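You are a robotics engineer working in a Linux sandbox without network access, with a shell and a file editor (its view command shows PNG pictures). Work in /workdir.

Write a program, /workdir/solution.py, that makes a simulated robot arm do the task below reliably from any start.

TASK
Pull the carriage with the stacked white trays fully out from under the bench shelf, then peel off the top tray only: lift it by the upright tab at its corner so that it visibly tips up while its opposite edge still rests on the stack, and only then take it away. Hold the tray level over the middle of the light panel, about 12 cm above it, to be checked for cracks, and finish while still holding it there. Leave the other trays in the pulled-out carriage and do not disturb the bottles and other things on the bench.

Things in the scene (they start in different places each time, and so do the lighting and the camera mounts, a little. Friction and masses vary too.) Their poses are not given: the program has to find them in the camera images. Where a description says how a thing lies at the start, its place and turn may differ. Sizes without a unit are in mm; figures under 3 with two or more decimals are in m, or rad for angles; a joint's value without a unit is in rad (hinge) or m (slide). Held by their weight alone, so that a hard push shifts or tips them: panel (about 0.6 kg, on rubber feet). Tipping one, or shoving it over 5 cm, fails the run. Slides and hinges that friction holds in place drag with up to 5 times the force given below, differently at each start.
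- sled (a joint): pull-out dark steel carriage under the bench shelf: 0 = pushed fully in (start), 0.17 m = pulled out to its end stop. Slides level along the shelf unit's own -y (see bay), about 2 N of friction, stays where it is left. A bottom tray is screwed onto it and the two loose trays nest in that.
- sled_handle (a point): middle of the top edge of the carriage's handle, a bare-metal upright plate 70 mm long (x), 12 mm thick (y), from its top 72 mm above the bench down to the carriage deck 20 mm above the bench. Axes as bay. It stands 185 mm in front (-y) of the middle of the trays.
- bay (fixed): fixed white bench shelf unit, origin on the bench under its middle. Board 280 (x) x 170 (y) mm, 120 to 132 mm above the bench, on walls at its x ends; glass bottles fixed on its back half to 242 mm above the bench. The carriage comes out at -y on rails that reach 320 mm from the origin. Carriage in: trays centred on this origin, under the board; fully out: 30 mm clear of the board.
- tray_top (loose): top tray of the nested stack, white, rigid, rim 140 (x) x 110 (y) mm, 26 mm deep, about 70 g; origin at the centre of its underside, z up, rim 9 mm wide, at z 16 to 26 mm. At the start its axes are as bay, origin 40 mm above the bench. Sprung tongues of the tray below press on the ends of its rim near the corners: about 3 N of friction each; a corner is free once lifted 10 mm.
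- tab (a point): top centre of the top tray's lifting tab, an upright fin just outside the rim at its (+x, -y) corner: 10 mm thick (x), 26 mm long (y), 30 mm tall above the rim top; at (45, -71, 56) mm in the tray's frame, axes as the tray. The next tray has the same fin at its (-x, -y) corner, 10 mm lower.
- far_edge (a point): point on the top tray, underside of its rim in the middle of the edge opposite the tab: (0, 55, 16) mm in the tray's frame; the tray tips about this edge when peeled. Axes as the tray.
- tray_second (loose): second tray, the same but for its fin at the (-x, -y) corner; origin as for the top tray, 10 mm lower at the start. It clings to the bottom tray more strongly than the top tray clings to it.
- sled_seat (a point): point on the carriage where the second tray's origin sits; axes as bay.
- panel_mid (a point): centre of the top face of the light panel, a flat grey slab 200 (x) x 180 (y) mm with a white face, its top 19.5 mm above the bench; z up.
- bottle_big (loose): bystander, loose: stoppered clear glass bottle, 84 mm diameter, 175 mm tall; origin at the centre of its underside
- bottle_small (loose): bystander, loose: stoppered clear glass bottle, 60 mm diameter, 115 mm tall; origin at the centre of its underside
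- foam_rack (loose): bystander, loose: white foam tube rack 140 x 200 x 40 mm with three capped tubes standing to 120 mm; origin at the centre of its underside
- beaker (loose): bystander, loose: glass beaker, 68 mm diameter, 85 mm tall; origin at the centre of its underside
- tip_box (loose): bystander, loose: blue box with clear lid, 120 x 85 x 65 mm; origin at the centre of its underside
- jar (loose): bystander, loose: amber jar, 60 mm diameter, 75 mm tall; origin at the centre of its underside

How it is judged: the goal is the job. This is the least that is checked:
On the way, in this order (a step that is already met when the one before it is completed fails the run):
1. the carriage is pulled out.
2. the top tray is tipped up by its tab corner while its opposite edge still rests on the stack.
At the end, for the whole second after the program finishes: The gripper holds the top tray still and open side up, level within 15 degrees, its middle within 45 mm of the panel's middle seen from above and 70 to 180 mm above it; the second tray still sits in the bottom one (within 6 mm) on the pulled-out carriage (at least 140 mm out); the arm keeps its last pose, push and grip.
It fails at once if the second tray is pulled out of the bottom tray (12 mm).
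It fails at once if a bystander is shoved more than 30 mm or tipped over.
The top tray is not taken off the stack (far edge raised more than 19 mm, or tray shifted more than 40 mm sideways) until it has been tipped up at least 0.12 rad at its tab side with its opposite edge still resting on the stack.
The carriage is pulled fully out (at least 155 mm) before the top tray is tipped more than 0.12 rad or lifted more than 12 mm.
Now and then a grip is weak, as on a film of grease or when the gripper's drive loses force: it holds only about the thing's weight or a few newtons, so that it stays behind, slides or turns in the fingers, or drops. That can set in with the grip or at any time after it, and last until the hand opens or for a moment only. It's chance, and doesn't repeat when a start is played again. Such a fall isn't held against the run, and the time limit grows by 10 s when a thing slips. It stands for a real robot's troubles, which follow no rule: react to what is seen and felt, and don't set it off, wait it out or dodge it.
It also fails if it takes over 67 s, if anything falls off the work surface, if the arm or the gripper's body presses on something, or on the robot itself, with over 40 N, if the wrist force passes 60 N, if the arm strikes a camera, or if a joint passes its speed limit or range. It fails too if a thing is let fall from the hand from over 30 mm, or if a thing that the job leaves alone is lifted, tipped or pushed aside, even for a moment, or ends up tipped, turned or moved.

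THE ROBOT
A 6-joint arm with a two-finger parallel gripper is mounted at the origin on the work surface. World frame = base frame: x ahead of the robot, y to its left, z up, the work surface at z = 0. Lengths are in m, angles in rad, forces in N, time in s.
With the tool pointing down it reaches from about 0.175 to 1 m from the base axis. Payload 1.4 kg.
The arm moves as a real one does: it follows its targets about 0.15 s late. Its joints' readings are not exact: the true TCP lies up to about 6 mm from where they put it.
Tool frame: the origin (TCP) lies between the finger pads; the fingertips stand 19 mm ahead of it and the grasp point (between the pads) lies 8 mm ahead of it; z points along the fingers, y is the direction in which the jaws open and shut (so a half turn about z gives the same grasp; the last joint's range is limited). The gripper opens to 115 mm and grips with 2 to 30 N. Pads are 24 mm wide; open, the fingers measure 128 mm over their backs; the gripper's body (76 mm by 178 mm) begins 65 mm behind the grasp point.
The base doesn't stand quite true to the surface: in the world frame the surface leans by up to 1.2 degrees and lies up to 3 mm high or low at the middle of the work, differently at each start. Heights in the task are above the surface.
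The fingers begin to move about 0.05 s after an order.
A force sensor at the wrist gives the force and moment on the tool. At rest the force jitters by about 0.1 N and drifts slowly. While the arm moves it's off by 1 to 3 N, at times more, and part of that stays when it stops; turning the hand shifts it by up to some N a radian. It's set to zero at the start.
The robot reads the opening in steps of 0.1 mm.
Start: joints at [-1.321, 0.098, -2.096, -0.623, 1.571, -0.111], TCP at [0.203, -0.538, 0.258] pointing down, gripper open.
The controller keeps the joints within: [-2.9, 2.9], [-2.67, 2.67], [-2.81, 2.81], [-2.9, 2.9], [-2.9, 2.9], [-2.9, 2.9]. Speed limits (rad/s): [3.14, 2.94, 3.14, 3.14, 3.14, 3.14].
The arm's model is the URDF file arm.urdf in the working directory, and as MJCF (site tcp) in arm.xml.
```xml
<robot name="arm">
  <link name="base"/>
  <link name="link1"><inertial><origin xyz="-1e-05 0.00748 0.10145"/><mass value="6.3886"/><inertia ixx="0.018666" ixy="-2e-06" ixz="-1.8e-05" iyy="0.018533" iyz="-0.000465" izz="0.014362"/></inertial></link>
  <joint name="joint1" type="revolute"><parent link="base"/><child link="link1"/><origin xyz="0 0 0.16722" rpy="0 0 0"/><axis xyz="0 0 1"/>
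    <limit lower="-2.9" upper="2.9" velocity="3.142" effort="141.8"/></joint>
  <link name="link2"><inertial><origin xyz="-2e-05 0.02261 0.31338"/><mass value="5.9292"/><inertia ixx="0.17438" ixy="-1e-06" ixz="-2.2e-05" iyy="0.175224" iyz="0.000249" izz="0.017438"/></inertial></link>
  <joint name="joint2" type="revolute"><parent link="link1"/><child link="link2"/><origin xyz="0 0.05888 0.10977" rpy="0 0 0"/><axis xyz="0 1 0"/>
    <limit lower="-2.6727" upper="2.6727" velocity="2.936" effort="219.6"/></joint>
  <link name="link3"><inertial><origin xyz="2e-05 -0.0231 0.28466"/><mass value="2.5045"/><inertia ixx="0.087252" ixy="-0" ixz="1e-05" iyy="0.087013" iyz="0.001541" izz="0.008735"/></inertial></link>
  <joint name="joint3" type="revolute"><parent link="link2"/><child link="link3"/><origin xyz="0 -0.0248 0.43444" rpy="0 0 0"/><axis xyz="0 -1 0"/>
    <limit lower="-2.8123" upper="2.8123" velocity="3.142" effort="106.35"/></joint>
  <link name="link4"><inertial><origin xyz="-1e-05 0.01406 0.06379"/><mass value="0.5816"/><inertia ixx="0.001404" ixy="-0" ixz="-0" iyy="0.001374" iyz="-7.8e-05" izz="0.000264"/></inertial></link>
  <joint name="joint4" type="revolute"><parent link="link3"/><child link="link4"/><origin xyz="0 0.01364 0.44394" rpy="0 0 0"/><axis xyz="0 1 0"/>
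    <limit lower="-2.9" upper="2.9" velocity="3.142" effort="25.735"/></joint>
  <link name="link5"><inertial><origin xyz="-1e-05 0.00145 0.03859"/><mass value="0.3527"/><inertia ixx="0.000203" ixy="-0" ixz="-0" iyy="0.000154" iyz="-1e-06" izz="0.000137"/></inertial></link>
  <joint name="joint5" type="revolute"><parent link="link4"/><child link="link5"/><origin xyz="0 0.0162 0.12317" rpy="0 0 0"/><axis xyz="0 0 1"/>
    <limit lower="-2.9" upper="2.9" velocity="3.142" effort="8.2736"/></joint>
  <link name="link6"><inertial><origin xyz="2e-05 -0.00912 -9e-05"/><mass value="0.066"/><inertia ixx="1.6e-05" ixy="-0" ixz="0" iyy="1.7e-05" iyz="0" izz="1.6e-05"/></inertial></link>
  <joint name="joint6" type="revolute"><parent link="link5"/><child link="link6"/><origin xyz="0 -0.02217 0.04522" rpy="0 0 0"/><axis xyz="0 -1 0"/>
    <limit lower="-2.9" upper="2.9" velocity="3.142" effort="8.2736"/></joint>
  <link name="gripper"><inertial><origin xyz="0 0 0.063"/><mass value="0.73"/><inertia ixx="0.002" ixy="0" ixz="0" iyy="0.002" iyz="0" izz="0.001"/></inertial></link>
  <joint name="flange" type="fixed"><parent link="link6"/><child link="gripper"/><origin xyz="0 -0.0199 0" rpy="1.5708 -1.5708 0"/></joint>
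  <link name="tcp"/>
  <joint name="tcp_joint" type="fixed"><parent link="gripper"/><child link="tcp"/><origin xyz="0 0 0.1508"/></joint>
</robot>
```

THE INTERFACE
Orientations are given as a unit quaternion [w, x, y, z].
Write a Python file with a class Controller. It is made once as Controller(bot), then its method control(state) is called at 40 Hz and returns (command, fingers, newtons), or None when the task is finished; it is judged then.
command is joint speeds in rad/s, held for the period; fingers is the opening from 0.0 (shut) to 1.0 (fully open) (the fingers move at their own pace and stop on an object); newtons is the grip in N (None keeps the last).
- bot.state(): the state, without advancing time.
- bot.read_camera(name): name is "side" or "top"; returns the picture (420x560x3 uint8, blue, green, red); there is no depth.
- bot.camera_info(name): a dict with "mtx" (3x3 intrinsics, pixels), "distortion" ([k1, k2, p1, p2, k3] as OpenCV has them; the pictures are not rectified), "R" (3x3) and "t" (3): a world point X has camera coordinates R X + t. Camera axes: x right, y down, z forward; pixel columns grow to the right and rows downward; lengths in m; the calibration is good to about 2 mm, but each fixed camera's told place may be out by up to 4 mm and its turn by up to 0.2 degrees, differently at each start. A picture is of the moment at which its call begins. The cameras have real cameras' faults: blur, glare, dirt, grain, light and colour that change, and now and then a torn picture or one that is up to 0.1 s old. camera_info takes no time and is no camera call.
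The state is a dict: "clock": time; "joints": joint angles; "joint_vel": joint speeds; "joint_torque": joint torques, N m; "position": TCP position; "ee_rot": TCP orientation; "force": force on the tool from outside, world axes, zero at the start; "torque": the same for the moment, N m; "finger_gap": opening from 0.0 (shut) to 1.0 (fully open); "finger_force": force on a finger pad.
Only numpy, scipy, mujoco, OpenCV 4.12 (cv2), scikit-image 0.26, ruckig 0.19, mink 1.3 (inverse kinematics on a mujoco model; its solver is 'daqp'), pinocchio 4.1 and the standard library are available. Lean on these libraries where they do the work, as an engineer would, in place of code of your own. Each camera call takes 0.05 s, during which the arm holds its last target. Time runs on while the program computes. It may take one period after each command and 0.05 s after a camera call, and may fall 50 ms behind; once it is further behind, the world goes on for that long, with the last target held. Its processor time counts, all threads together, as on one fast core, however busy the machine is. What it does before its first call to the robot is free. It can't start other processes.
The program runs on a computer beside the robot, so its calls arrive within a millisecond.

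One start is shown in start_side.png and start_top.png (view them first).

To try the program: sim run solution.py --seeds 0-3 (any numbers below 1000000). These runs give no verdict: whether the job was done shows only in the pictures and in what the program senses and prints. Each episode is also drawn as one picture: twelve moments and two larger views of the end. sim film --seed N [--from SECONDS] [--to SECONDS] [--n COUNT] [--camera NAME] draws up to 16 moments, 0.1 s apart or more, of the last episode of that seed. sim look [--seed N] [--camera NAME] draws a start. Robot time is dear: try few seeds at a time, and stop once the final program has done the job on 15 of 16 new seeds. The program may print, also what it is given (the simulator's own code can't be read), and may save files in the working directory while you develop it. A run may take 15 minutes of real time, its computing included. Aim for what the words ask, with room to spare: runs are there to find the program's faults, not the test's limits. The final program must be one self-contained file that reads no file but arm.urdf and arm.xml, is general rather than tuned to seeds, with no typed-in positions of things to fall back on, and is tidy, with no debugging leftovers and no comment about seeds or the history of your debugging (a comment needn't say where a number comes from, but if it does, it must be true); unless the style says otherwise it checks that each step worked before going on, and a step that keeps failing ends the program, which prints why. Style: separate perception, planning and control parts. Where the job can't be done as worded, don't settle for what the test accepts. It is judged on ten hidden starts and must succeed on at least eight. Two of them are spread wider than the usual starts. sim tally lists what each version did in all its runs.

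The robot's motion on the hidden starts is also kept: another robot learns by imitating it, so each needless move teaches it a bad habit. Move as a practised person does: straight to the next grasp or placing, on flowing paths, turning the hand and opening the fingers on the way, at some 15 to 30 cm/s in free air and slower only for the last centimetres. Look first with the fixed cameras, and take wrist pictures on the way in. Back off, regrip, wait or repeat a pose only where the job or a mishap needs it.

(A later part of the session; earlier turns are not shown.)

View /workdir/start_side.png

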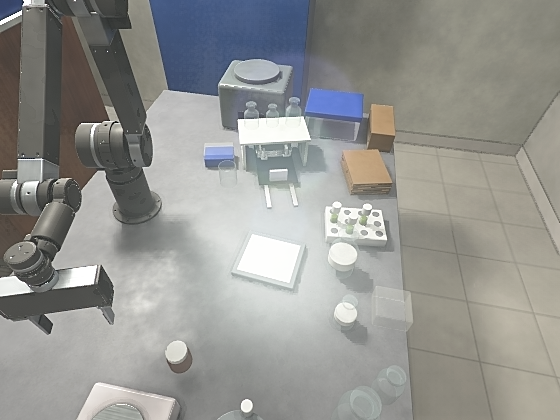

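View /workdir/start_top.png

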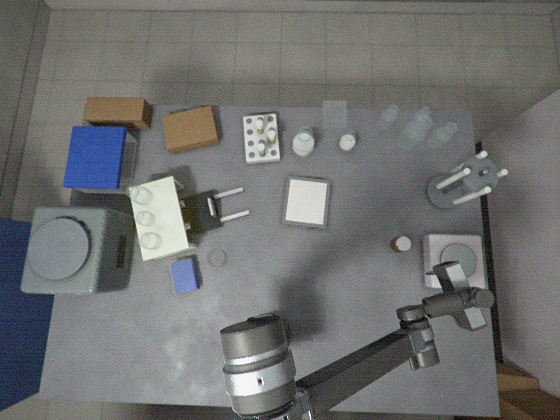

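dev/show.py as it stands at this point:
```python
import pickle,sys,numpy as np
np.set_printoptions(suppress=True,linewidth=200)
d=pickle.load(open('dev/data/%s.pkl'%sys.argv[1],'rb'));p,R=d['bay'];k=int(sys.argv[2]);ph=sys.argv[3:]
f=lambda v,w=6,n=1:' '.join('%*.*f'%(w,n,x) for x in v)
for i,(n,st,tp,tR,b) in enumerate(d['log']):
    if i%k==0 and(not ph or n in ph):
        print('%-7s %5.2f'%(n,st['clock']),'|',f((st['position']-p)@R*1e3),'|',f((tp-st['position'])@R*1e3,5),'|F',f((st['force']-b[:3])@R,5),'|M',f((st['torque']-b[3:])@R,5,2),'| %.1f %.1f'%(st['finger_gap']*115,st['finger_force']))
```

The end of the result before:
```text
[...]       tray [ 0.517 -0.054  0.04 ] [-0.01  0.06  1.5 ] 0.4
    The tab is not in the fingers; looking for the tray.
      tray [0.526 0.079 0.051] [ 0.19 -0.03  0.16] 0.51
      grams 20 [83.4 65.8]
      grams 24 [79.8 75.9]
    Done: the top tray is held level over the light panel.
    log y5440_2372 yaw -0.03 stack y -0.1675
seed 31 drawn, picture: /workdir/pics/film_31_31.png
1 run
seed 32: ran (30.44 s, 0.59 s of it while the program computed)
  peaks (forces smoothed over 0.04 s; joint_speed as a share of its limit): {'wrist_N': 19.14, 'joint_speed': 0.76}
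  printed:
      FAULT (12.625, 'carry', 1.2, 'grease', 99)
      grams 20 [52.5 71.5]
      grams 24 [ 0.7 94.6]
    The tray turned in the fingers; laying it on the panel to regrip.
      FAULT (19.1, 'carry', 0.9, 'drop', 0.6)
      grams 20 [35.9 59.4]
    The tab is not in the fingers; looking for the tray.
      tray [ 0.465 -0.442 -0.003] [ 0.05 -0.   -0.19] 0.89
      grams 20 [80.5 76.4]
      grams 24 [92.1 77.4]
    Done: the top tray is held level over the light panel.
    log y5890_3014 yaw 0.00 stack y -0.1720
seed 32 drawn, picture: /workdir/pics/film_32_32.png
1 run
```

```bash
cd /workdir; sim film --seed 30 --from 10.4 --to 24 --n 16; sim film --seed 31 --from 11 --to 26 --n 16;python3 dev/show.py y5096_3103 4 pull_carriage peel carry lay_down pinch approach| awk '$2>5.3'| head -190; python3 - <<'E'
import pickle,cv2,numpy as np
d=pickle.load(open('dev/data/y5440_2372.pkl','rb'));c=[]
for ph,t,p,R,fr in d['pics'][1:3]:
    c.append(np.vstack([cv2.resize(np.median(fr['top'],0).astype('u1')[130:270,160:340],None,fx=4,fy=4,interpolation=cv2.INTER_CUBIC),cv2.resize(np.median(fr['side'],0).astype('u1')[130:270,200:380],None,fx=4,fy=4,interpolation=cv2.INTER_CUBIC)]))
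cv2.imwrite('dev/z.png',np.hstack(c))
E
```

View /workdir/dev/z.png

```text
picture: /workdir/pics/part_1_30.png
picture: /workdir/pics/part_2_31.png
pull_carriage  5.42 |    0.6 -241.3   72.5 |  -1.2 -15.7  -0.6 |F  -0.9   3.5   4.3 |M  0.74  0.27 -0.01 | 23.6 2.0
pull_carriage  5.53 |    0.6 -252.5   72.6 |  -1.2  -4.6  -0.7 |F   1.5   3.5   1.6 |M  0.67 -0.18 -0.04 | 31.9 2.0
pull_carriage  5.62 |    0.6 -255.8   72.6 |  -1.2  -1.3  -0.8 |F   1.0   3.7   2.3 |M  0.74 -0.21 -0.04 | 29.7 2.0
pull_carriage  5.72 |    0.4 -257.0   72.5 |  -0.6   3.4  -0.3 |F   0.4  -1.4   0.0 |M -0.07 -0.01  0.01 | 13.9 0.0
pull_carriage  5.83 |   -0.3 -256.0   72.1 |   0.9   7.8   0.5 |F   0.1  -0.2   0.3 |M -0.00 -0.01  0.01 | 26.3 0.0
pull_carriage  5.92 |   -0.5 -251.9   72.2 |   1.2   4.1   0.5 |F  -0.1   0.3   0.1 |M  0.03  0.01  0.01 | 41.6 0.0
pull_carriage  6.03 |    0.5 -249.0   72.9 |   0.2   1.1  -0.2 |F  -0.2  -0.1   0.4 |M  0.02 -0.00  0.01 | 47.5 0.0
pull_carriage  6.12 |    0.8 -248.1   73.1 |  -0.2   0.2  -0.4 |F   0.1   0.0   0.3 |M  0.03 -0.01  0.01 | 48.2 0.0
pinch    6.22 |    0.7 -248.0   73.1 |  -0.1   0.1  -0.4 |F  -0.1   0.0  -0.1 |M  0.02 -0.00  0.01 | 47.1 0.0
pinch    6.33 |    0.7 -248.0   73.0 |  -0.1   0.1  -0.4 |F   0.0   0.0  -0.1 |M  0.02 -0.00  0.00 | 34.8 0.0
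pinch    6.42 |    0.8 -248.5   73.0 |  -0.2  -3.3  -0.4 |F   1.8  -3.7  -2.3 |M -0.64 -0.31 -0.02 | 20.1 1.8
pinch    6.53 |    0.9 -248.6   73.0 |  -0.2  -1.9  -0.3 |F  -1.5   3.8   0.5 |M  0.61  0.27 -0.04 | 12.3 3.0
pinch    6.62 |    0.9 -249.0   73.0 |  -0.2  -1.6  -0.3 |F  -2.8   4.2   3.0 |M  0.61  0.43 -0.20 | 12.2 12.0
pull_carriage  8.03 |    0.8 -348.4   73.8 |  -0.4  -3.7  -0.4 |F  -1.1  15.2   5.4 |M  2.58  0.18 -0.19 | 12.2 12.0
pull_carriage  8.12 |    0.5 -351.2   73.8 |   0.3   2.8   0.0 |F  -0.4  -1.0   0.6 |M -0.09  0.01  0.02 | 18.6 0.0
approach  8.22 |    0.1 -351.0   73.6 |   0.6   2.7   2.3 |F   0.2   0.1  -0.0 |M  0.01 -0.01  0.01 | 33.2 0.0
approach  8.32 |   -0.1 -350.0   74.2 |   1.0   2.0  10.4 |F   0.0  -0.0  -0.1 |M  0.01 -0.01  0.00 | 43.4 0.0
approach  8.43 |   -0.5 -349.0   78.4 |   2.4   3.6  21.7 |F   0.1   0.2   0.1 |M  0.00  0.00  0.00 | 44.8 0.0
approach  8.53 |    0.0 -347.3   89.5 |   4.9   9.3  30.7 |F   0.0   0.1   0.2 |M -0.01 -0.00  0.01 | 45.0 0.0
approach  8.62 |    2.2 -342.7  107.1 |   7.4  16.8  29.9 |F   0.1   0.1  -0.5 |M -0.02  0.01  0.03 | 45.0 0.0
approach  8.72 |    7.0 -333.7  127.2 |   7.6  20.5  19.9 |F  -0.1  -0.0   0.3 |M  0.00  0.00  0.01 | 45.0 0.0
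approach  8.82 |   12.7 -322.0  143.0 |   6.8  21.6   9.7 |F   0.6   0.2  -0.6 |M  0.00 -0.01  0.00 | 45.0 0.0
approach  8.93 |   17.6 -309.3  151.9 |   6.9  21.7   3.1 |F   0.4   0.6   0.3 |M -0.01  0.01 -0.00 | 45.0 0.0
approach  9.03 |   22.2 -296.5  156.1 |   7.3  21.9  -2.2 |F  -0.2  -0.4  -0.0 |M  0.00  0.00  0.00 | 45.0 0.0
approach  9.12 |   27.2 -283.6  157.8 |   7.4  22.1  -8.8 |F  -0.1   0.3   0.4 |M  0.01  0.01  0.00 | 45.0 0.0
approach  9.22 |   32.1 -270.6  155.4 |   7.4  21.7 -16.8 |F   0.1   0.8   0.6 |M -0.00  0.01  0.01 | 45.0 0.0
approach  9.32 |   37.4 -257.6  148.7 |   5.4  17.5 -24.5 |F   0.1   0.5  -0.8 |M  0.02  0.01 -0.01 | 45.0 0.0
approach  9.43 |   41.8 -246.7  136.9 |   2.5  10.5 -25.1 |F  -0.1   0.5  -1.3 |M  0.01  0.01  0.01 | 45.0 0.0
approach  9.53 |   43.8 -239.9  122.5 |   1.0   4.8 -17.5 |F   0.3  -0.4  -1.5 |M  0.03 -0.01 -0.00 | 45.0 0.0
approach  9.62 |   44.0 -236.8  111.0 |   0.9   2.2 -12.0 |F   0.7   0.3  -1.3 |M  0.01  0.01  0.00 | 45.0 0.0
approach  9.72 |   44.7 -235.6  104.2 |   0.3   1.2 -10.5 |F   0.5   0.3  -1.2 |M -0.00  0.02  0.01 | 45.0 0.0
approach  9.82 |   45.3 -235.0   98.8 |  -0.3   0.7  -5.8 |F   0.5   0.3  -1.1 |M  0.00  0.02  0.00 | 45.0 0.0
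pinch    9.93 |   45.1 -234.8   94.9 |  -0.1   0.5  -1.9 |F   0.0   0.1  -0.2 |M -0.01  0.02  0.00 | 45.0 0.0
pinch   10.03 |   45.2 -234.7   94.0 |  -0.2   0.3  -1.0 |F  -0.2   0.2  -0.1 |M -0.02  0.01  0.02 | 41.5 0.0
pinch   10.12 |   45.4 -234.5   94.2 |  -0.4   0.1  -1.2 |F  -0.0  -0.0   0.1 |M -0.01  0.01  0.01 | 27.8 0.0
pinch   10.22 |   45.5 -234.4   94.3 |  -0.5   0.1  -1.3 |F  -0.1   0.2   0.4 |M -0.00  0.01  0.01 | 12.2 0.0
pinch   10.32 |   45.7 -234.4   94.3 |  -0.7   0.0  -1.3 |F  -0.4  -0.2   1.1 |M -0.08 -0.05 -0.23 | 9.9 29.9
peel    10.43 |   45.8 -234.4   94.3 |  -0.8   0.1  -1.2 |F  -1.3  -0.3   3.5 |M -0.04  0.11 -0.23 | 9.9 29.9
peel    10.53 |   45.8 -234.4   94.2 |  -0.8   1.2   2.3 |F  -1.0  -0.2   3.3 |M -0.04  0.17 -0.02 | 10.2 30.0
peel    10.62 |   45.1 -234.3   94.3 |  -0.1   2.5   6.6 |F   0.5  -0.3  -1.0 |M  0.04 -0.12 -0.02 | 10.2 30.0
peel    10.72 |   44.2 -233.2   96.9 |   0.8   3.2   8.2 |F   0.1  -1.9  -1.9 |M -0.26 -0.12 -0.01 | 10.3 30.0
peel    10.82 |   44.5 -231.3  101.7 |   0.5   3.1   7.6 |F  -0.4  -1.5  -1.6 |M -0.17 -0.06 -0.03 | 10.2 30.0
peel    10.93 |   44.6 -229.4  106.2 |   0.4   3.1   7.3 |F   0.4  -1.3  -2.1 |M -0.14 -0.08 -0.02 | 10.2 30.0
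peel    11.03 |   44.7 -227.4  110.6 |   0.3   3.2   7.0 |F  -0.2  -0.3  -0.6 |M -0.06 -0.01 -0.03 | 10.2 30.0
peel    11.12 |   44.7 -225.3  114.7 |   0.3   3.3   6.8 |F  -0.4  -0.6  -1.0 |M -0.03 -0.03 -0.03 | 10.2 30.0
peel    11.22 |   44.7 -223.1  118.7 |   0.3   3.6   6.7 |F   0.2  -0.6  -0.7 |M  0.00 -0.02 -0.03 | 10.2 30.0
peel    11.32 |   44.7 -220.8  122.7 |   0.3   3.8   6.6 |F   0.2  -0.4  -0.7 |M  0.03 -0.02 -0.03 | 10.2 30.0
peel    11.43 |   44.7 -218.4  126.5 |   0.3   2.7   4.7 |F   0.0  -0.6  -0.3 |M  0.04 -0.02 -0.02 | 10.2 30.0
carry   11.53 |   45.1 -215.9  129.9 |  -0.1   0.1   1.8 |F  -0.2  -0.1  -0.6 |M  0.07 -0.01 -0.03 | 10.2 30.0
carry   11.62 |   45.1 -215.0  131.3 |  -0.1  -1.7   4.7 |F   0.4   1.2  -1.0 |M  0.34 -0.04  0.00 | 10.2 30.0
carry   11.72 |   44.3 -215.7  132.7 |   0.7  -2.4   9.1 |F   0.3   1.6  -2.0 |M  0.43 -0.03 -0.02 | 10.4 30.0
carry   11.82 |   44.0 -216.7  137.4 |   1.0  -3.0  11.1 |F  -0.9   1.6  -1.8 |M  0.44  0.02 -0.05 | 10.8 30.0
carry   11.93 |   44.7 -218.4  144.6 |   0.2  -4.4  16.5 |F  -0.6   0.2  -1.7 |M  0.21 -0.07 -0.01 | 11.1 30.0
carry   12.03 |   44.9 -220.8  154.0 |  -0.3  -7.9  25.7 |F  -0.4   0.7  -1.7 |M  0.22 -0.05  0.00 | 11.2 30.0
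carry   12.12 |   44.6 -224.7  168.2 |  -1.1 -15.2  33.3 |F  -0.3   0.3  -1.1 |M  0.22 -0.00  0.00 | 10.6 30.0
carry   12.22 |   44.9 -232.0  188.3 |  -3.9 -25.2  31.4 |F  -0.3   1.0   0.2 |M  0.19 -0.03  0.02 | 10.1 30.0
carry   12.32 |   43.9 -246.0  209.8 |  -6.8 -33.9  23.2 |F  -1.7   1.0   0.3 |M  0.12 -0.03  0.01 | 10.1 30.0
carry   12.43 |   40.9 -266.6  227.2 |  -8.4 -39.3  14.7 |F  -0.0  -0.2  -0.8 |M  0.03 -0.02  0.00 | 10.1 30.0
carry   12.53 |   36.8 -291.4  239.5 |  -9.3 -41.4   8.4 |F  -1.3   0.8  -0.5 |M -0.02 -0.01  0.01 | 10.1 30.0
carry   12.62 |   32.1 -317.1  247.5 |  -9.7 -43.0   4.4 |F  -0.3   0.1  -0.6 |M -0.02 -0.01  0.00 | 9.9 30.0
carry   12.72 |   27.0 -343.5  252.5 |  -9.8 -43.9   2.1 |F  -0.4   0.5  -0.2 |M -0.01 -0.00  0.02 | 10.1 30.0
carry   12.82 |   21.7 -370.5  255.7 |  -9.7 -44.4   0.5 |F  -0.2   0.9  -1.2 |M -0.04 -0.03  0.02 | 10.1 30.0
carry   12.93 |   16.4 -397.9  258.0 |  -9.7 -44.5  -0.9 |F  -0.6   0.7   0.1 |M -0.04 -0.01  0.01 | 10.1 30.0
carry   13.03 |   11.1 -425.3  259.4 |  -9.7 -44.6  -2.0 |F   0.6   1.0  -0.6 |M -0.02 -0.02 -0.00 | 10.1 30.0
carry   13.12 |    5.2 -452.6  259.6 |  -9.2 -44.8  -2.5 |F  -0.2   1.3  -1.1 |M -0.01  0.00  0.02 | 10.1 30.0
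carry   13.22 |   -0.3 -479.9  260.1 |  -8.9 -44.9  -4.0 |F  -0.8   1.0   0.1 |M -0.01 -0.00  0.02 | 10.1 30.0
carry   13.32 |   -5.8 -507.3  259.6 |  -8.8 -45.0  -5.4 |F  -0.9   0.7  -1.4 |M -0.01  0.01  0.02 | 10.1 30.0
carry   13.43 |  -11.0 -534.8  258.4 |  -8.8 -44.9  -7.0 |F  -1.4   1.3  -0.4 |M -0.00  0.01  0.03 | 10.1 30.0
carry   13.53 |  -16.4 -562.2  256.3 |  -8.8 -44.6  -9.4 |F   0.3  -0.2  -0.2 |M -0.02  0.01  0.02 | 10.1 30.0
carry   13.62 |  -21.6 -589.5  253.0 |  -8.7 -43.2 -14.0 |F   0.1  -0.8  -1.2 |M -0.03 -0.01  0.02 | 10.1 30.0
carry   13.72 |  -26.5 -616.2  247.5 |  -7.2 -33.9 -21.1 |F  -0.0   0.1  -0.6 |M -0.07 -0.02 -0.01 | 10.1 30.0
carry   13.82 |  -30.6 -638.7  238.1 |  -4.4 -18.0 -28.6 |F   1.0   0.1  -0.3 |M -0.09 -0.03  0.01 | 10.1 30.0
carry   13.93 |  -33.1 -652.3  224.0 |  -2.1  -5.1 -27.0 |F  -0.3  -0.2  -1.0 |M -0.08 -0.03  0.01 | 10.1 30.0
carry   14.03 |  -34.5 -657.2  208.5 |  -0.7  -0.3 -16.6 |F   0.2  -0.0  -1.0 |M -0.05  0.01  0.02 | 10.1 30.0
carry   14.12 |  -35.4 -657.5  197.3 |   0.3   0.1  -6.1 |F   0.3  -0.1  -1.2 |M -0.04 -0.02  0.02 | 10.1 30.0
carry   14.22 |  -35.4 -657.4  193.3 |   0.3  -0.0  -2.1 |F   0.1   0.1  -1.0 |M -0.02 -0.04  0.02 | 10.1 30.0
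carry   14.32 |  -34.9 -657.9  193.6 |  -0.2   0.4  -2.4 |F  -0.0   0.1  -0.5 |M -0.03 -0.01  0.00 | 10.1 30.0
carry   14.43 |  -34.8 -658.0  193.7 |  -0.4   0.5  -2.5 |F  -0.1   0.1  -0.4 |M -0.01 -0.01  0.00 | 10.1 30.0
carry   14.53 |  -34.7 -658.0  193.4 |  -0.4   0.5  -2.2 |F   0.1   0.1  -0.5 |M -0.02 -0.02  0.02 | 10.1 30.0
carry   14.62 |  -34.9 -657.8  192.7 |  -0.3   0.4  -1.5 |F   0.1   0.1  -0.5 |M -0.03 -0.03  0.01 | 10.1 30.0
carry   14.72 |  -35.0 -657.7  192.1 |  -0.2   0.3  -0.9 |F  -0.0   0.3  -0.6 |M -0.03 -0.02  0.02 | 10.1 30.0
carry   14.82 |  -35.1 -657.6  191.8 |  -0.1   0.2  -0.6 |F   0.0   0.3  -0.6 |M -0.03 -0.04  0.01 | 10.1 30.0
lay_down 14.93 |  -35.1 -657.6  191.8 |  -0.1   3.7  -1.0 |F  -0.0   0.1  -0.5 |M -0.03 -0.01  0.02 | 10.1 30.0
lay_down 15.03 |  -35.0 -656.2  191.1 |  -0.1  12.7  -1.6 |F   0.3  -0.1  -0.4 |M -0.07 -0.03  0.01 | 10.1 30.0
lay_down 15.12 |  -35.0 -649.7  189.6 |  -0.2  21.0  -2.0 |F   0.3   0.1   0.1 |M -0.08 -0.02  0.01 | 10.1 30.0
lay_down 15.22 |  -35.3 -637.2  188.1 |   0.1  23.4  -2.3 |F  -0.5  -0.2  -0.6 |M -0.04 -0.01  0.01 | 10.1 30.0
lay_down 15.32 |  -35.4 -622.4  186.7 |   0.2  23.4  -2.8 |F  -0.8   0.3  -0.6 |M -0.03 -0.03  0.01 | 10.1 30.0
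lay_down 15.43 |  -35.2 -607.5  185.4 |  -0.0  23.5  -3.4 |F  -0.9  -0.1  -0.6 |M -0.03 -0.01  0.00 | 10.1 30.0
lay_down 15.53 |  -34.9 -592.9  183.8 |  -0.3  22.6  -3.5 |F  -0.7   0.1  -0.8 |M -0.02 -0.01  0.00 | 10.1 30.0
lay_down 15.62 |  -35.0 -578.6  181.9 |  -0.2  15.9  -2.5 |F  -0.3   0.6  -0.9 |M  0.01 -0.02 -0.00 | 10.1 30.0
lay_down 15.72 |  -35.2 -567.6  180.4 |   0.0   6.2  -1.4 |F  -0.3   1.1  -1.0 |M  0.02 -0.00  0.01 | 10.1 30.0
lay_down 15.82 |  -35.1 -562.8  179.8 |  -0.1   0.3  -5.9 |F  -0.4   0.6  -0.6 |M  0.01 -0.01  0.00 | 10.1 3.0
lay_down 15.93 |  -34.1 -562.8  179.0 |  -1.1  -6.7 -13.7 |F  -0.1   0.2  -0.3 |M  0.01 -0.00  0.02 | 10.1 3.0
lay_down 16.02 |  -33.9 -566.2  172.7 |  -1.3 -13.2 -14.3 |F  -0.5   0.7  -0.5 |M -0.00 -0.04  0.01 | 10.1 3.0
lay_down 16.12 |  -35.5 -573.2  162.6 |   0.2 -16.6 -10.2 |F  -0.9   0.6  -1.5 |M -0.00 -0.02  0.01 | 10.1 3.0
lay_down 16.23 |  -35.8 -583.1  154.9 |   0.5 -17.0  -8.6 |F   0.3   0.0  -0.6 |M -0.01  0.00  0.02 | 10.1 3.0
lay_down 16.32 |  -35.3 -594.0  149.5 |  -0.0 -16.3  -9.5 |F  -0.6   0.4  -0.7 |M -0.03 -0.01  0.02 | 10.1 3.0
lay_down 16.43 |  -35.0 -604.5  144.2 |  -0.3 -15.7 -11.0 |F  -0.8   0.2   0.0 |M -0.03 -0.03  0.01 | 10.1 3.0
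lay_down 16.52 |  -35.0 -614.5  138.0 |  -0.3 -15.1 -12.3 |F  -0.3   0.2  -0.4 |M -0.04 -0.01  0.02 | 10.1 3.0
lay_down 16.62 |  -34.8 -624.2  131.1 |  -0.5 -13.9 -13.8 |F   0.4  -0.6   0.9 |M -0.10  0.00  0.03 | 10.1 3.0
lay_down 16.73 |  -34.7 -633.3  123.4 |  -0.6 -12.4 -15.4 |F   0.3  -0.7   0.3 |M -0.05 -0.02  0.01 | 9.9 3.0
lay_down 16.82 |  -34.8 -641.3  114.4 |  -0.5 -10.4 -16.8 |F   0.2  -0.0   0.8 |M -0.04 -0.02  0.00 | 10.1 3.0
lay_down 16.93 |  -35.0 -648.0  104.4 |  -0.4  -7.6 -17.0 |F  -0.3   0.4   0.1 |M -0.03 -0.04  0.00 | 10.1 3.0
lay_down 17.02 |  -35.2 -653.2   93.9 |  -0.2  -3.5 -11.6 |F  -0.2  -0.4  -0.4 |M -0.03 -0.02  0.01 | 10.1 3.0
lay_down 17.12 |  -35.7 -655.4   85.1 |   0.3  -1.8  -6.8 |F   0.1  -0.6  -0.6 |M -0.01 -0.04  0.01 | 10.1 3.0
lay_down 17.23 |  -35.7 -656.4   80.4 |   0.3  -1.0  -5.9 |F  -0.4  -0.2   0.0 |M -0.01 -0.02  0.02 | 10.1 3.0
lay_down 17.32 |  -35.2 -657.2   77.8 |  -0.2  -0.1  -3.6 |F  -0.5  -0.4   2.2 |M -0.12  0.05  0.01 | 9.9 3.0
lay_down 17.43 |  -34.8 -657.7   76.1 |  -0.6   0.3  -1.9 |F  -0.2  -0.4   2.1 |M -0.11  0.00  0.01 | 10.1 3.0
lay_down 17.52 |  -34.9 -657.7   75.5 |  -0.5   0.3  -1.3 |F   0.0   0.3   0.2 |M -0.00  0.00  0.01 | 13.4 0.0
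lay_down 17.62 |  -34.9 -657.7   75.3 |  -0.5   0.3  -1.1 |F  -0.1   0.2   0.1 |M  0.00  0.01  0.02 | 27.2 0.0
pinch   17.73 |  -34.9 -657.7   75.2 |  -0.5   0.3  -1.0 |F   0.1  -0.0   0.2 |M  0.01  0.00  0.00 | 41.3 0.0
pinch   17.82 |  -35.0 -657.6   75.0 |  -0.4   0.2  -0.8 |F   0.0   0.1  -0.1 |M -0.01  0.01  0.01 | 38.1 0.0
pinch   17.93 |  -35.0 -657.6   74.9 |  -0.4   0.2  -0.7 |F  -0.1   0.1   0.1 |M -0.00  0.01  0.01 | 23.8 0.0
pinch   18.02 |  -35.1 -657.7   74.9 |  -0.3   0.3  -0.6 |F   0.0  -0.0   0.1 |M -0.00 -0.03  0.01 | 10.1 3.0
pinch   18.12 |  -35.1 -657.6   74.8 |  -0.3   0.3  -0.6 |F  -0.1   0.0   0.6 |M  0.03 -0.01  0.01 | 9.8 30.0
carry   18.23 |  -35.1 -657.6   74.8 |  -0.3   0.3   0.3 |F  -0.0  -0.2   0.6 |M  0.02 -0.04  0.01 | 9.8 30.0
carry   18.32 |  -35.1 -657.6   74.9 |  -0.3   0.2   5.8 |F   0.4  -0.3   0.1 |M -0.04 -0.10 -0.02 | 9.8 30.0
carry   18.43 |  -36.0 -656.9   76.1 |   0.6  -0.5  11.1 |F  -0.2   0.1  -1.4 |M -0.06 -0.02  0.01 | 9.8 30.0
carry   18.52 |  -35.9 -656.9   82.1 |   0.6  -0.5  17.5 |F  -0.0  -0.5  -1.0 |M -0.05 -0.02  0.00 | 9.8 30.0
carry   18.62 |  -35.9 -656.9   91.6 |   0.6  -0.5  27.3 |F   0.8  -0.4  -1.3 |M -0.06 -0.02  0.01 | 9.8 30.0
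carry   18.73 |  -36.4 -656.5  106.3 |   1.1  -0.9  38.4 |F  -0.2   0.6  -1.3 |M -0.05 -0.02  0.01 | 9.8 30.0
carry   18.82 |  -36.4 -656.4  127.6 |   1.2  -1.0  39.1 |F  -0.5  -0.7  -2.3 |M -0.05 -0.01  0.01 | 9.8 30.0
carry   18.93 |  -35.5 -657.2  152.9 |   0.3  -0.2  28.8 |F   0.4  -0.9  -1.0 |M -0.06 -0.03  0.01 | 9.8 30.0
carry   19.02 |  -34.7 -657.9  174.1 |  -0.5   0.5  15.6 |F   0.2   0.1  -1.7 |M -0.05 -0.01  0.01 | 9.8 30.0
carry   19.12 |  -34.5 -658.0  187.2 |  -0.6   0.6   4.0 |F   0.1  -0.2  -1.2 |M -0.04 -0.02  0.01 | 9.8 30.0
carry   19.23 |  -34.7 -657.8  192.0 |  -0.5   0.4  -0.8 |F  -0.1   0.1  -0.8 |M -0.05 -0.01  0.01 | 9.8 30.0
carry   19.32 |  -35.3 -657.3  191.3 |   0.1  -0.1  -0.1 |F   0.2  -0.1  -1.1 |M -0.05 -0.02 -0.01 | 9.8 30.0
carry   19.43 |  -35.5 -657.1  190.6 |   0.4  -0.3   0.6 |F  -0.1  -0.1  -1.1 |M -0.05 -0.03  0.01 | 9.8 30.0
carry   19.52 |  -35.5 -657.2  190.6 |   0.3  -0.2   0.6 |F   0.0  -0.1  -0.9 |M -0.06 -0.02  0.00 | 9.8 30.0
carry   19.62 |  -35.3 -657.3  190.8 |   0.1  -0.1   0.4 |F   0.1  -0.0  -1.0 |M -0.05 -0.01  0.00 | 9.8 30.0
carry   19.73 |  -35.2 -657.4  190.9 |   0.1  -0.0   0.3 |F  -0.1   0.1  -1.0 |M -0.05 -0.02  0.01 | 9.8 30.0
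carry   19.82 |  -35.2 -657.4  190.9 |   0.0   0.0   0.3 |F   0.2  -0.1  -1.0 |M -0.06 -0.01 -0.00 | 9.8 30.0
lay_down 19.93 |  -35.2 -657.4  190.9 |   0.1   2.0   0.1 |F   0.1   0.0  -0.9 |M -0.05 -0.02  0.00 | 9.8 30.0
lay_down 20.02 |  -35.1 -657.2  191.2 |  -0.1  10.4  -1.3 |F  -0.1  -0.7  -0.7 |M -0.10 -0.02  0.00 | 9.8 30.0
lay_down 20.12 |  -34.8 -652.7  191.1 |  -0.4  20.3  -3.0 |F  -0.6  -0.5  -0.4 |M -0.11 -0.01 -0.00 | 9.8 30.0
lay_down 20.23 |  -35.0 -641.3  189.5 |  -0.1  23.8  -3.3 |F  -0.5  -0.1  -0.4 |M -0.08 -0.03 -0.00 | 9.8 30.0
lay_down 20.32 |  -35.5 -626.4  187.5 |   0.3  23.7  -3.1 |F  -0.2  -0.6  -0.5 |M -0.06 -0.02  0.02 | 9.8 30.0
lay_down 20.43 |  -35.3 -611.3  185.9 |   0.1  23.6  -3.3 |F   0.0  -0.3  -1.3 |M -0.05 -0.02 -0.00 | 9.8 30.0
lay_down 20.52 |  -35.0 -596.6  184.3 |  -0.2  23.4  -3.6 |F   0.5   0.2  -0.7 |M -0.05 -0.01  0.01 | 9.8 30.0
lay_down 20.62 |  -34.9 -582.1  182.4 |  -0.3  18.2  -2.9 |F  -0.1   0.5  -1.1 |M -0.04 -0.02  0.01 | 9.8 30.0
lay_down 20.73 |  -35.2 -569.9  180.7 |  -0.0   8.5  -1.4 |F   0.3  -0.1  -1.5 |M -0.00 -0.02 -0.00 | 9.8 30.0
lay_down 20.82 |  -35.2 -563.5  179.9 |  -0.0   1.7  -4.1 |F   0.1   0.3  -1.1 |M -0.02 -0.01  0.01 | 9.9 3.0
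lay_down 20.93 |  -34.4 -562.6  179.5 |  -0.8  -4.7 -12.2 |F  -0.1   0.1  -1.0 |M -0.04  0.00  0.01 | 9.9 3.0
lay_down 21.02 |  -33.7 -565.0  174.9 |  -1.5 -11.8 -14.9 |F   0.5   0.6  -0.7 |M -0.02 -0.04  0.02 | 9.9 3.0
lay_down 21.12 |  -35.2 -571.1  165.0 |  -0.1 -16.0 -11.2 |F   0.1   0.5  -0.8 |M -0.02 -0.01  0.02 | 9.9 3.0
lay_down 21.23 |  -35.8 -580.5  156.5 |   0.6 -17.0  -8.7 |F  -0.4  -0.2  -1.3 |M -0.05  0.01 -0.00 | 9.9 3.0
lay_down 21.32 |  -35.4 -591.3  150.8 |   0.1 -16.5  -9.1 |F   0.4  -0.2  -0.5 |M -0.05 -0.04  0.01 | 9.9 3.0
lay_down 21.43 |  -35.1 -601.9  145.6 |  -0.2 -15.8 -10.6 |F   0.4  -0.3  -1.3 |M -0.06 -0.02  0.00 | 9.9 3.0
lay_down 21.52 |  -35.0 -612.0  139.6 |  -0.3 -15.2 -12.0 |F  -0.1   0.6  -1.3 |M -0.05  0.01  0.01 | 9.9 3.0
lay_down 21.62 |  -35.0 -621.7  132.7 |  -0.3 -14.4 -13.2 |F  -0.3  -0.1  -1.0 |M -0.04 -0.00  0.02 | 9.9 3.0
lay_down 21.73 |  -35.0 -630.8  125.0 |  -0.3 -13.0 -14.6 |F  -0.0   0.6  -0.9 |M -0.02 -0.06  0.00 | 9.9 3.0
lay_down 21.82 |  -35.0 -639.1  116.4 |  -0.4 -11.2 -16.1 |F   0.3  -0.1  -1.4 |M -0.05 -0.04 -0.00 | 9.9 3.0
lay_down 21.93 |  -35.0 -646.4  106.9 |  -0.4  -8.5 -17.4 |F  -0.0  -0.3  -1.0 |M -0.07 -0.04  0.01 | 9.9 3.0
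lay_down 22.02 |  -35.1 -652.1   96.5 |  -0.3  -4.4 -13.3 |F   0.2   0.3  -0.5 |M -0.08 -0.03  0.02 | 9.9 3.0
lay_down 22.12 |  -35.4 -655.3   87.1 |  -0.0  -1.8  -7.8 |F  -0.3  -0.3  -0.0 |M -0.03 -0.04  0.00 | 9.9 3.0
lay_down 22.23 |  -35.5 -656.4   81.6 |   0.1  -1.0  -6.3 |F  -0.2  -0.3  -0.0 |M -0.01 -0.01  0.01 | 9.9 3.0
lay_down 22.32 |  -35.2 -657.1   78.5 |  -0.2  -0.3  -4.3 |F  -0.4  -0.1  -0.2 |M -0.01  0.01  0.02 | 9.9 3.0
lay_down 22.43 |  -35.1 -657.3   76.0 |  -0.3  -0.1  -1.8 |F  -0.4  -0.3  -0.1 |M -0.01 -0.02  0.01 | 9.9 3.0
lay_down 22.52 |  -35.2 -657.3   75.1 |  -0.3  -0.0  -0.9 |F  -0.2  -0.3  -0.3 |M -0.02  0.01 -0.00 | 13.4 0.0
lay_down 22.62 |  -35.1 -657.4   75.2 |  -0.3   0.0  -1.0 |F   0.0  -0.1  -0.3 |M  0.00  0.02  0.00 | 27.2 0.0
pinch   22.73 |  -35.0 -657.5   75.2 |  -0.4   0.1  -1.0 |F  -0.2  -0.0  -0.1 |M -0.01  0.01 -0.01 | 41.3 0.0
pinch   22.82 |  -35.1 -657.6   75.2 |  -0.3   0.2  -1.0 |F  -0.0  -0.0   0.0 |M  0.01  0.02  0.00 | 38.1 0.0
pinch   22.93 |  -35.1 -657.6   74.9 |  -0.3   0.2  -0.7 |F  -0.2  -0.1   0.1 |M  0.00  0.02 -0.01 | 23.8 0.0
pinch   23.02 |  -35.2 -657.5   74.8 |  -0.2   0.1  -0.6 |F  -0.2  -0.2  -0.2 |M -0.02  0.01 -0.00 | 10.1 3.0
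pinch   23.12 |  -35.1 -657.5   74.8 |  -0.3   0.2  -0.6 |F  -0.4   0.3   0.9 |M  0.10  0.05  0.03 | 9.8 29.9
carry   23.23 |  -35.1 -657.6   74.8 |  -0.3   0.2   0.3 |F  -0.4   0.2   1.0 |M  0.09  0.06  0.03 | 9.8 29.9
carry   23.32 |  -35.2 -657.5   74.8 |  -0.2   0.1   5.9 |F  -0.1  -0.1   0.5 |M  0.03 -0.02  0.01 | 9.8 29.9
carry   23.43 |  -35.7 -657.1   76.3 |   0.4  -0.3  10.9 |F   0.4  -0.1  -1.3 |M -0.04 -0.02  0.00 | 9.8 29.9
carry   23.52 |  -35.4 -657.3   82.5 |   0.1  -0.1  17.1 |F  -0.1  -0.6  -1.4 |M -0.05 -0.01  0.01 | 9.8 29.9
carry   23.62 |  -35.5 -657.3   92.1 |   0.2  -0.1  26.9 |F  -0.3   0.0  -0.9 |M -0.05 -0.03  0.00 | 9.8 29.9
carry   23.73 |  -36.0 -656.8  106.6 |   0.8  -0.6  38.0 |F   0.6   0.6  -2.1 |M -0.05 -0.02  0.01 | 9.8 29.9
carry   23.82 |  -36.1 -656.7  127.9 |   0.9  -0.7  38.8 |F  -0.1   0.5  -0.5 |M -0.04 -0.01 -0.01 | 9.8 29.9
carry   23.93 |  -35.1 -657.5  153.2 |  -0.1   0.1  28.5 |F   0.2   1.0  -1.1 |M -0.05 -0.00  0.02 | 9.8 29.9
carry   24.02 |  -34.4 -658.2  174.5 |  -0.8   0.7  15.3 |F  -0.1  -0.1  -0.9 |M -0.05 -0.01  0.01 | 9.8 29.9
carry   24.12 |  -34.2 -658.3  187.6 |  -1.0   0.8   3.6 |F  -0.4  -0.0  -0.5 |M -0.04 -0.02  0.00 | 9.8 29.9
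carry   24.23 |  -34.4 -658.0  192.3 |  -0.7   0.6  -1.1 |F   0.0  -0.0  -0.5 |M -0.04 -0.00  0.00 | 9.8 29.9
carry   24.32 |  -35.2 -657.4  191.5 |  -0.0   0.0  -0.3 |F  -0.6  -0.1  -0.9 |M -0.05 -0.02  0.00 | 9.8 29.9
carry   24.43 |  -35.4 -657.2  190.7 |   0.3  -0.2   0.5 |F   0.1   0.0  -0.8 |M -0.05 -0.03  0.01 | 9.8 29.9
carry   24.52 |  -35.4 -657.2  190.6 |   0.3  -0.3   0.6 |F  -0.1   0.1  -0.8 |M -0.05 -0.01  0.01 | 9.8 29.9
carry   24.62 |  -35.3 -657.3  190.8 |   0.1  -0.1   0.4 |F   0.1   0.1  -0.8 |M -0.04 -0.02  0.01 | 9.8 29.9
carry   24.73 |  -35.2 -657.4  190.9 |   0.0  -0.0   0.3 |F  -0.1  -0.2  -0.7 |M -0.04 -0.03  0.01 | 9.8 29.9
carry   24.82 |  -35.2 -657.4  190.9 |   0.0  -0.0   0.3 |F  -0.0  -0.0  -0.8 |M -0.05 -0.02  0.01 | 9.8 29.9
```

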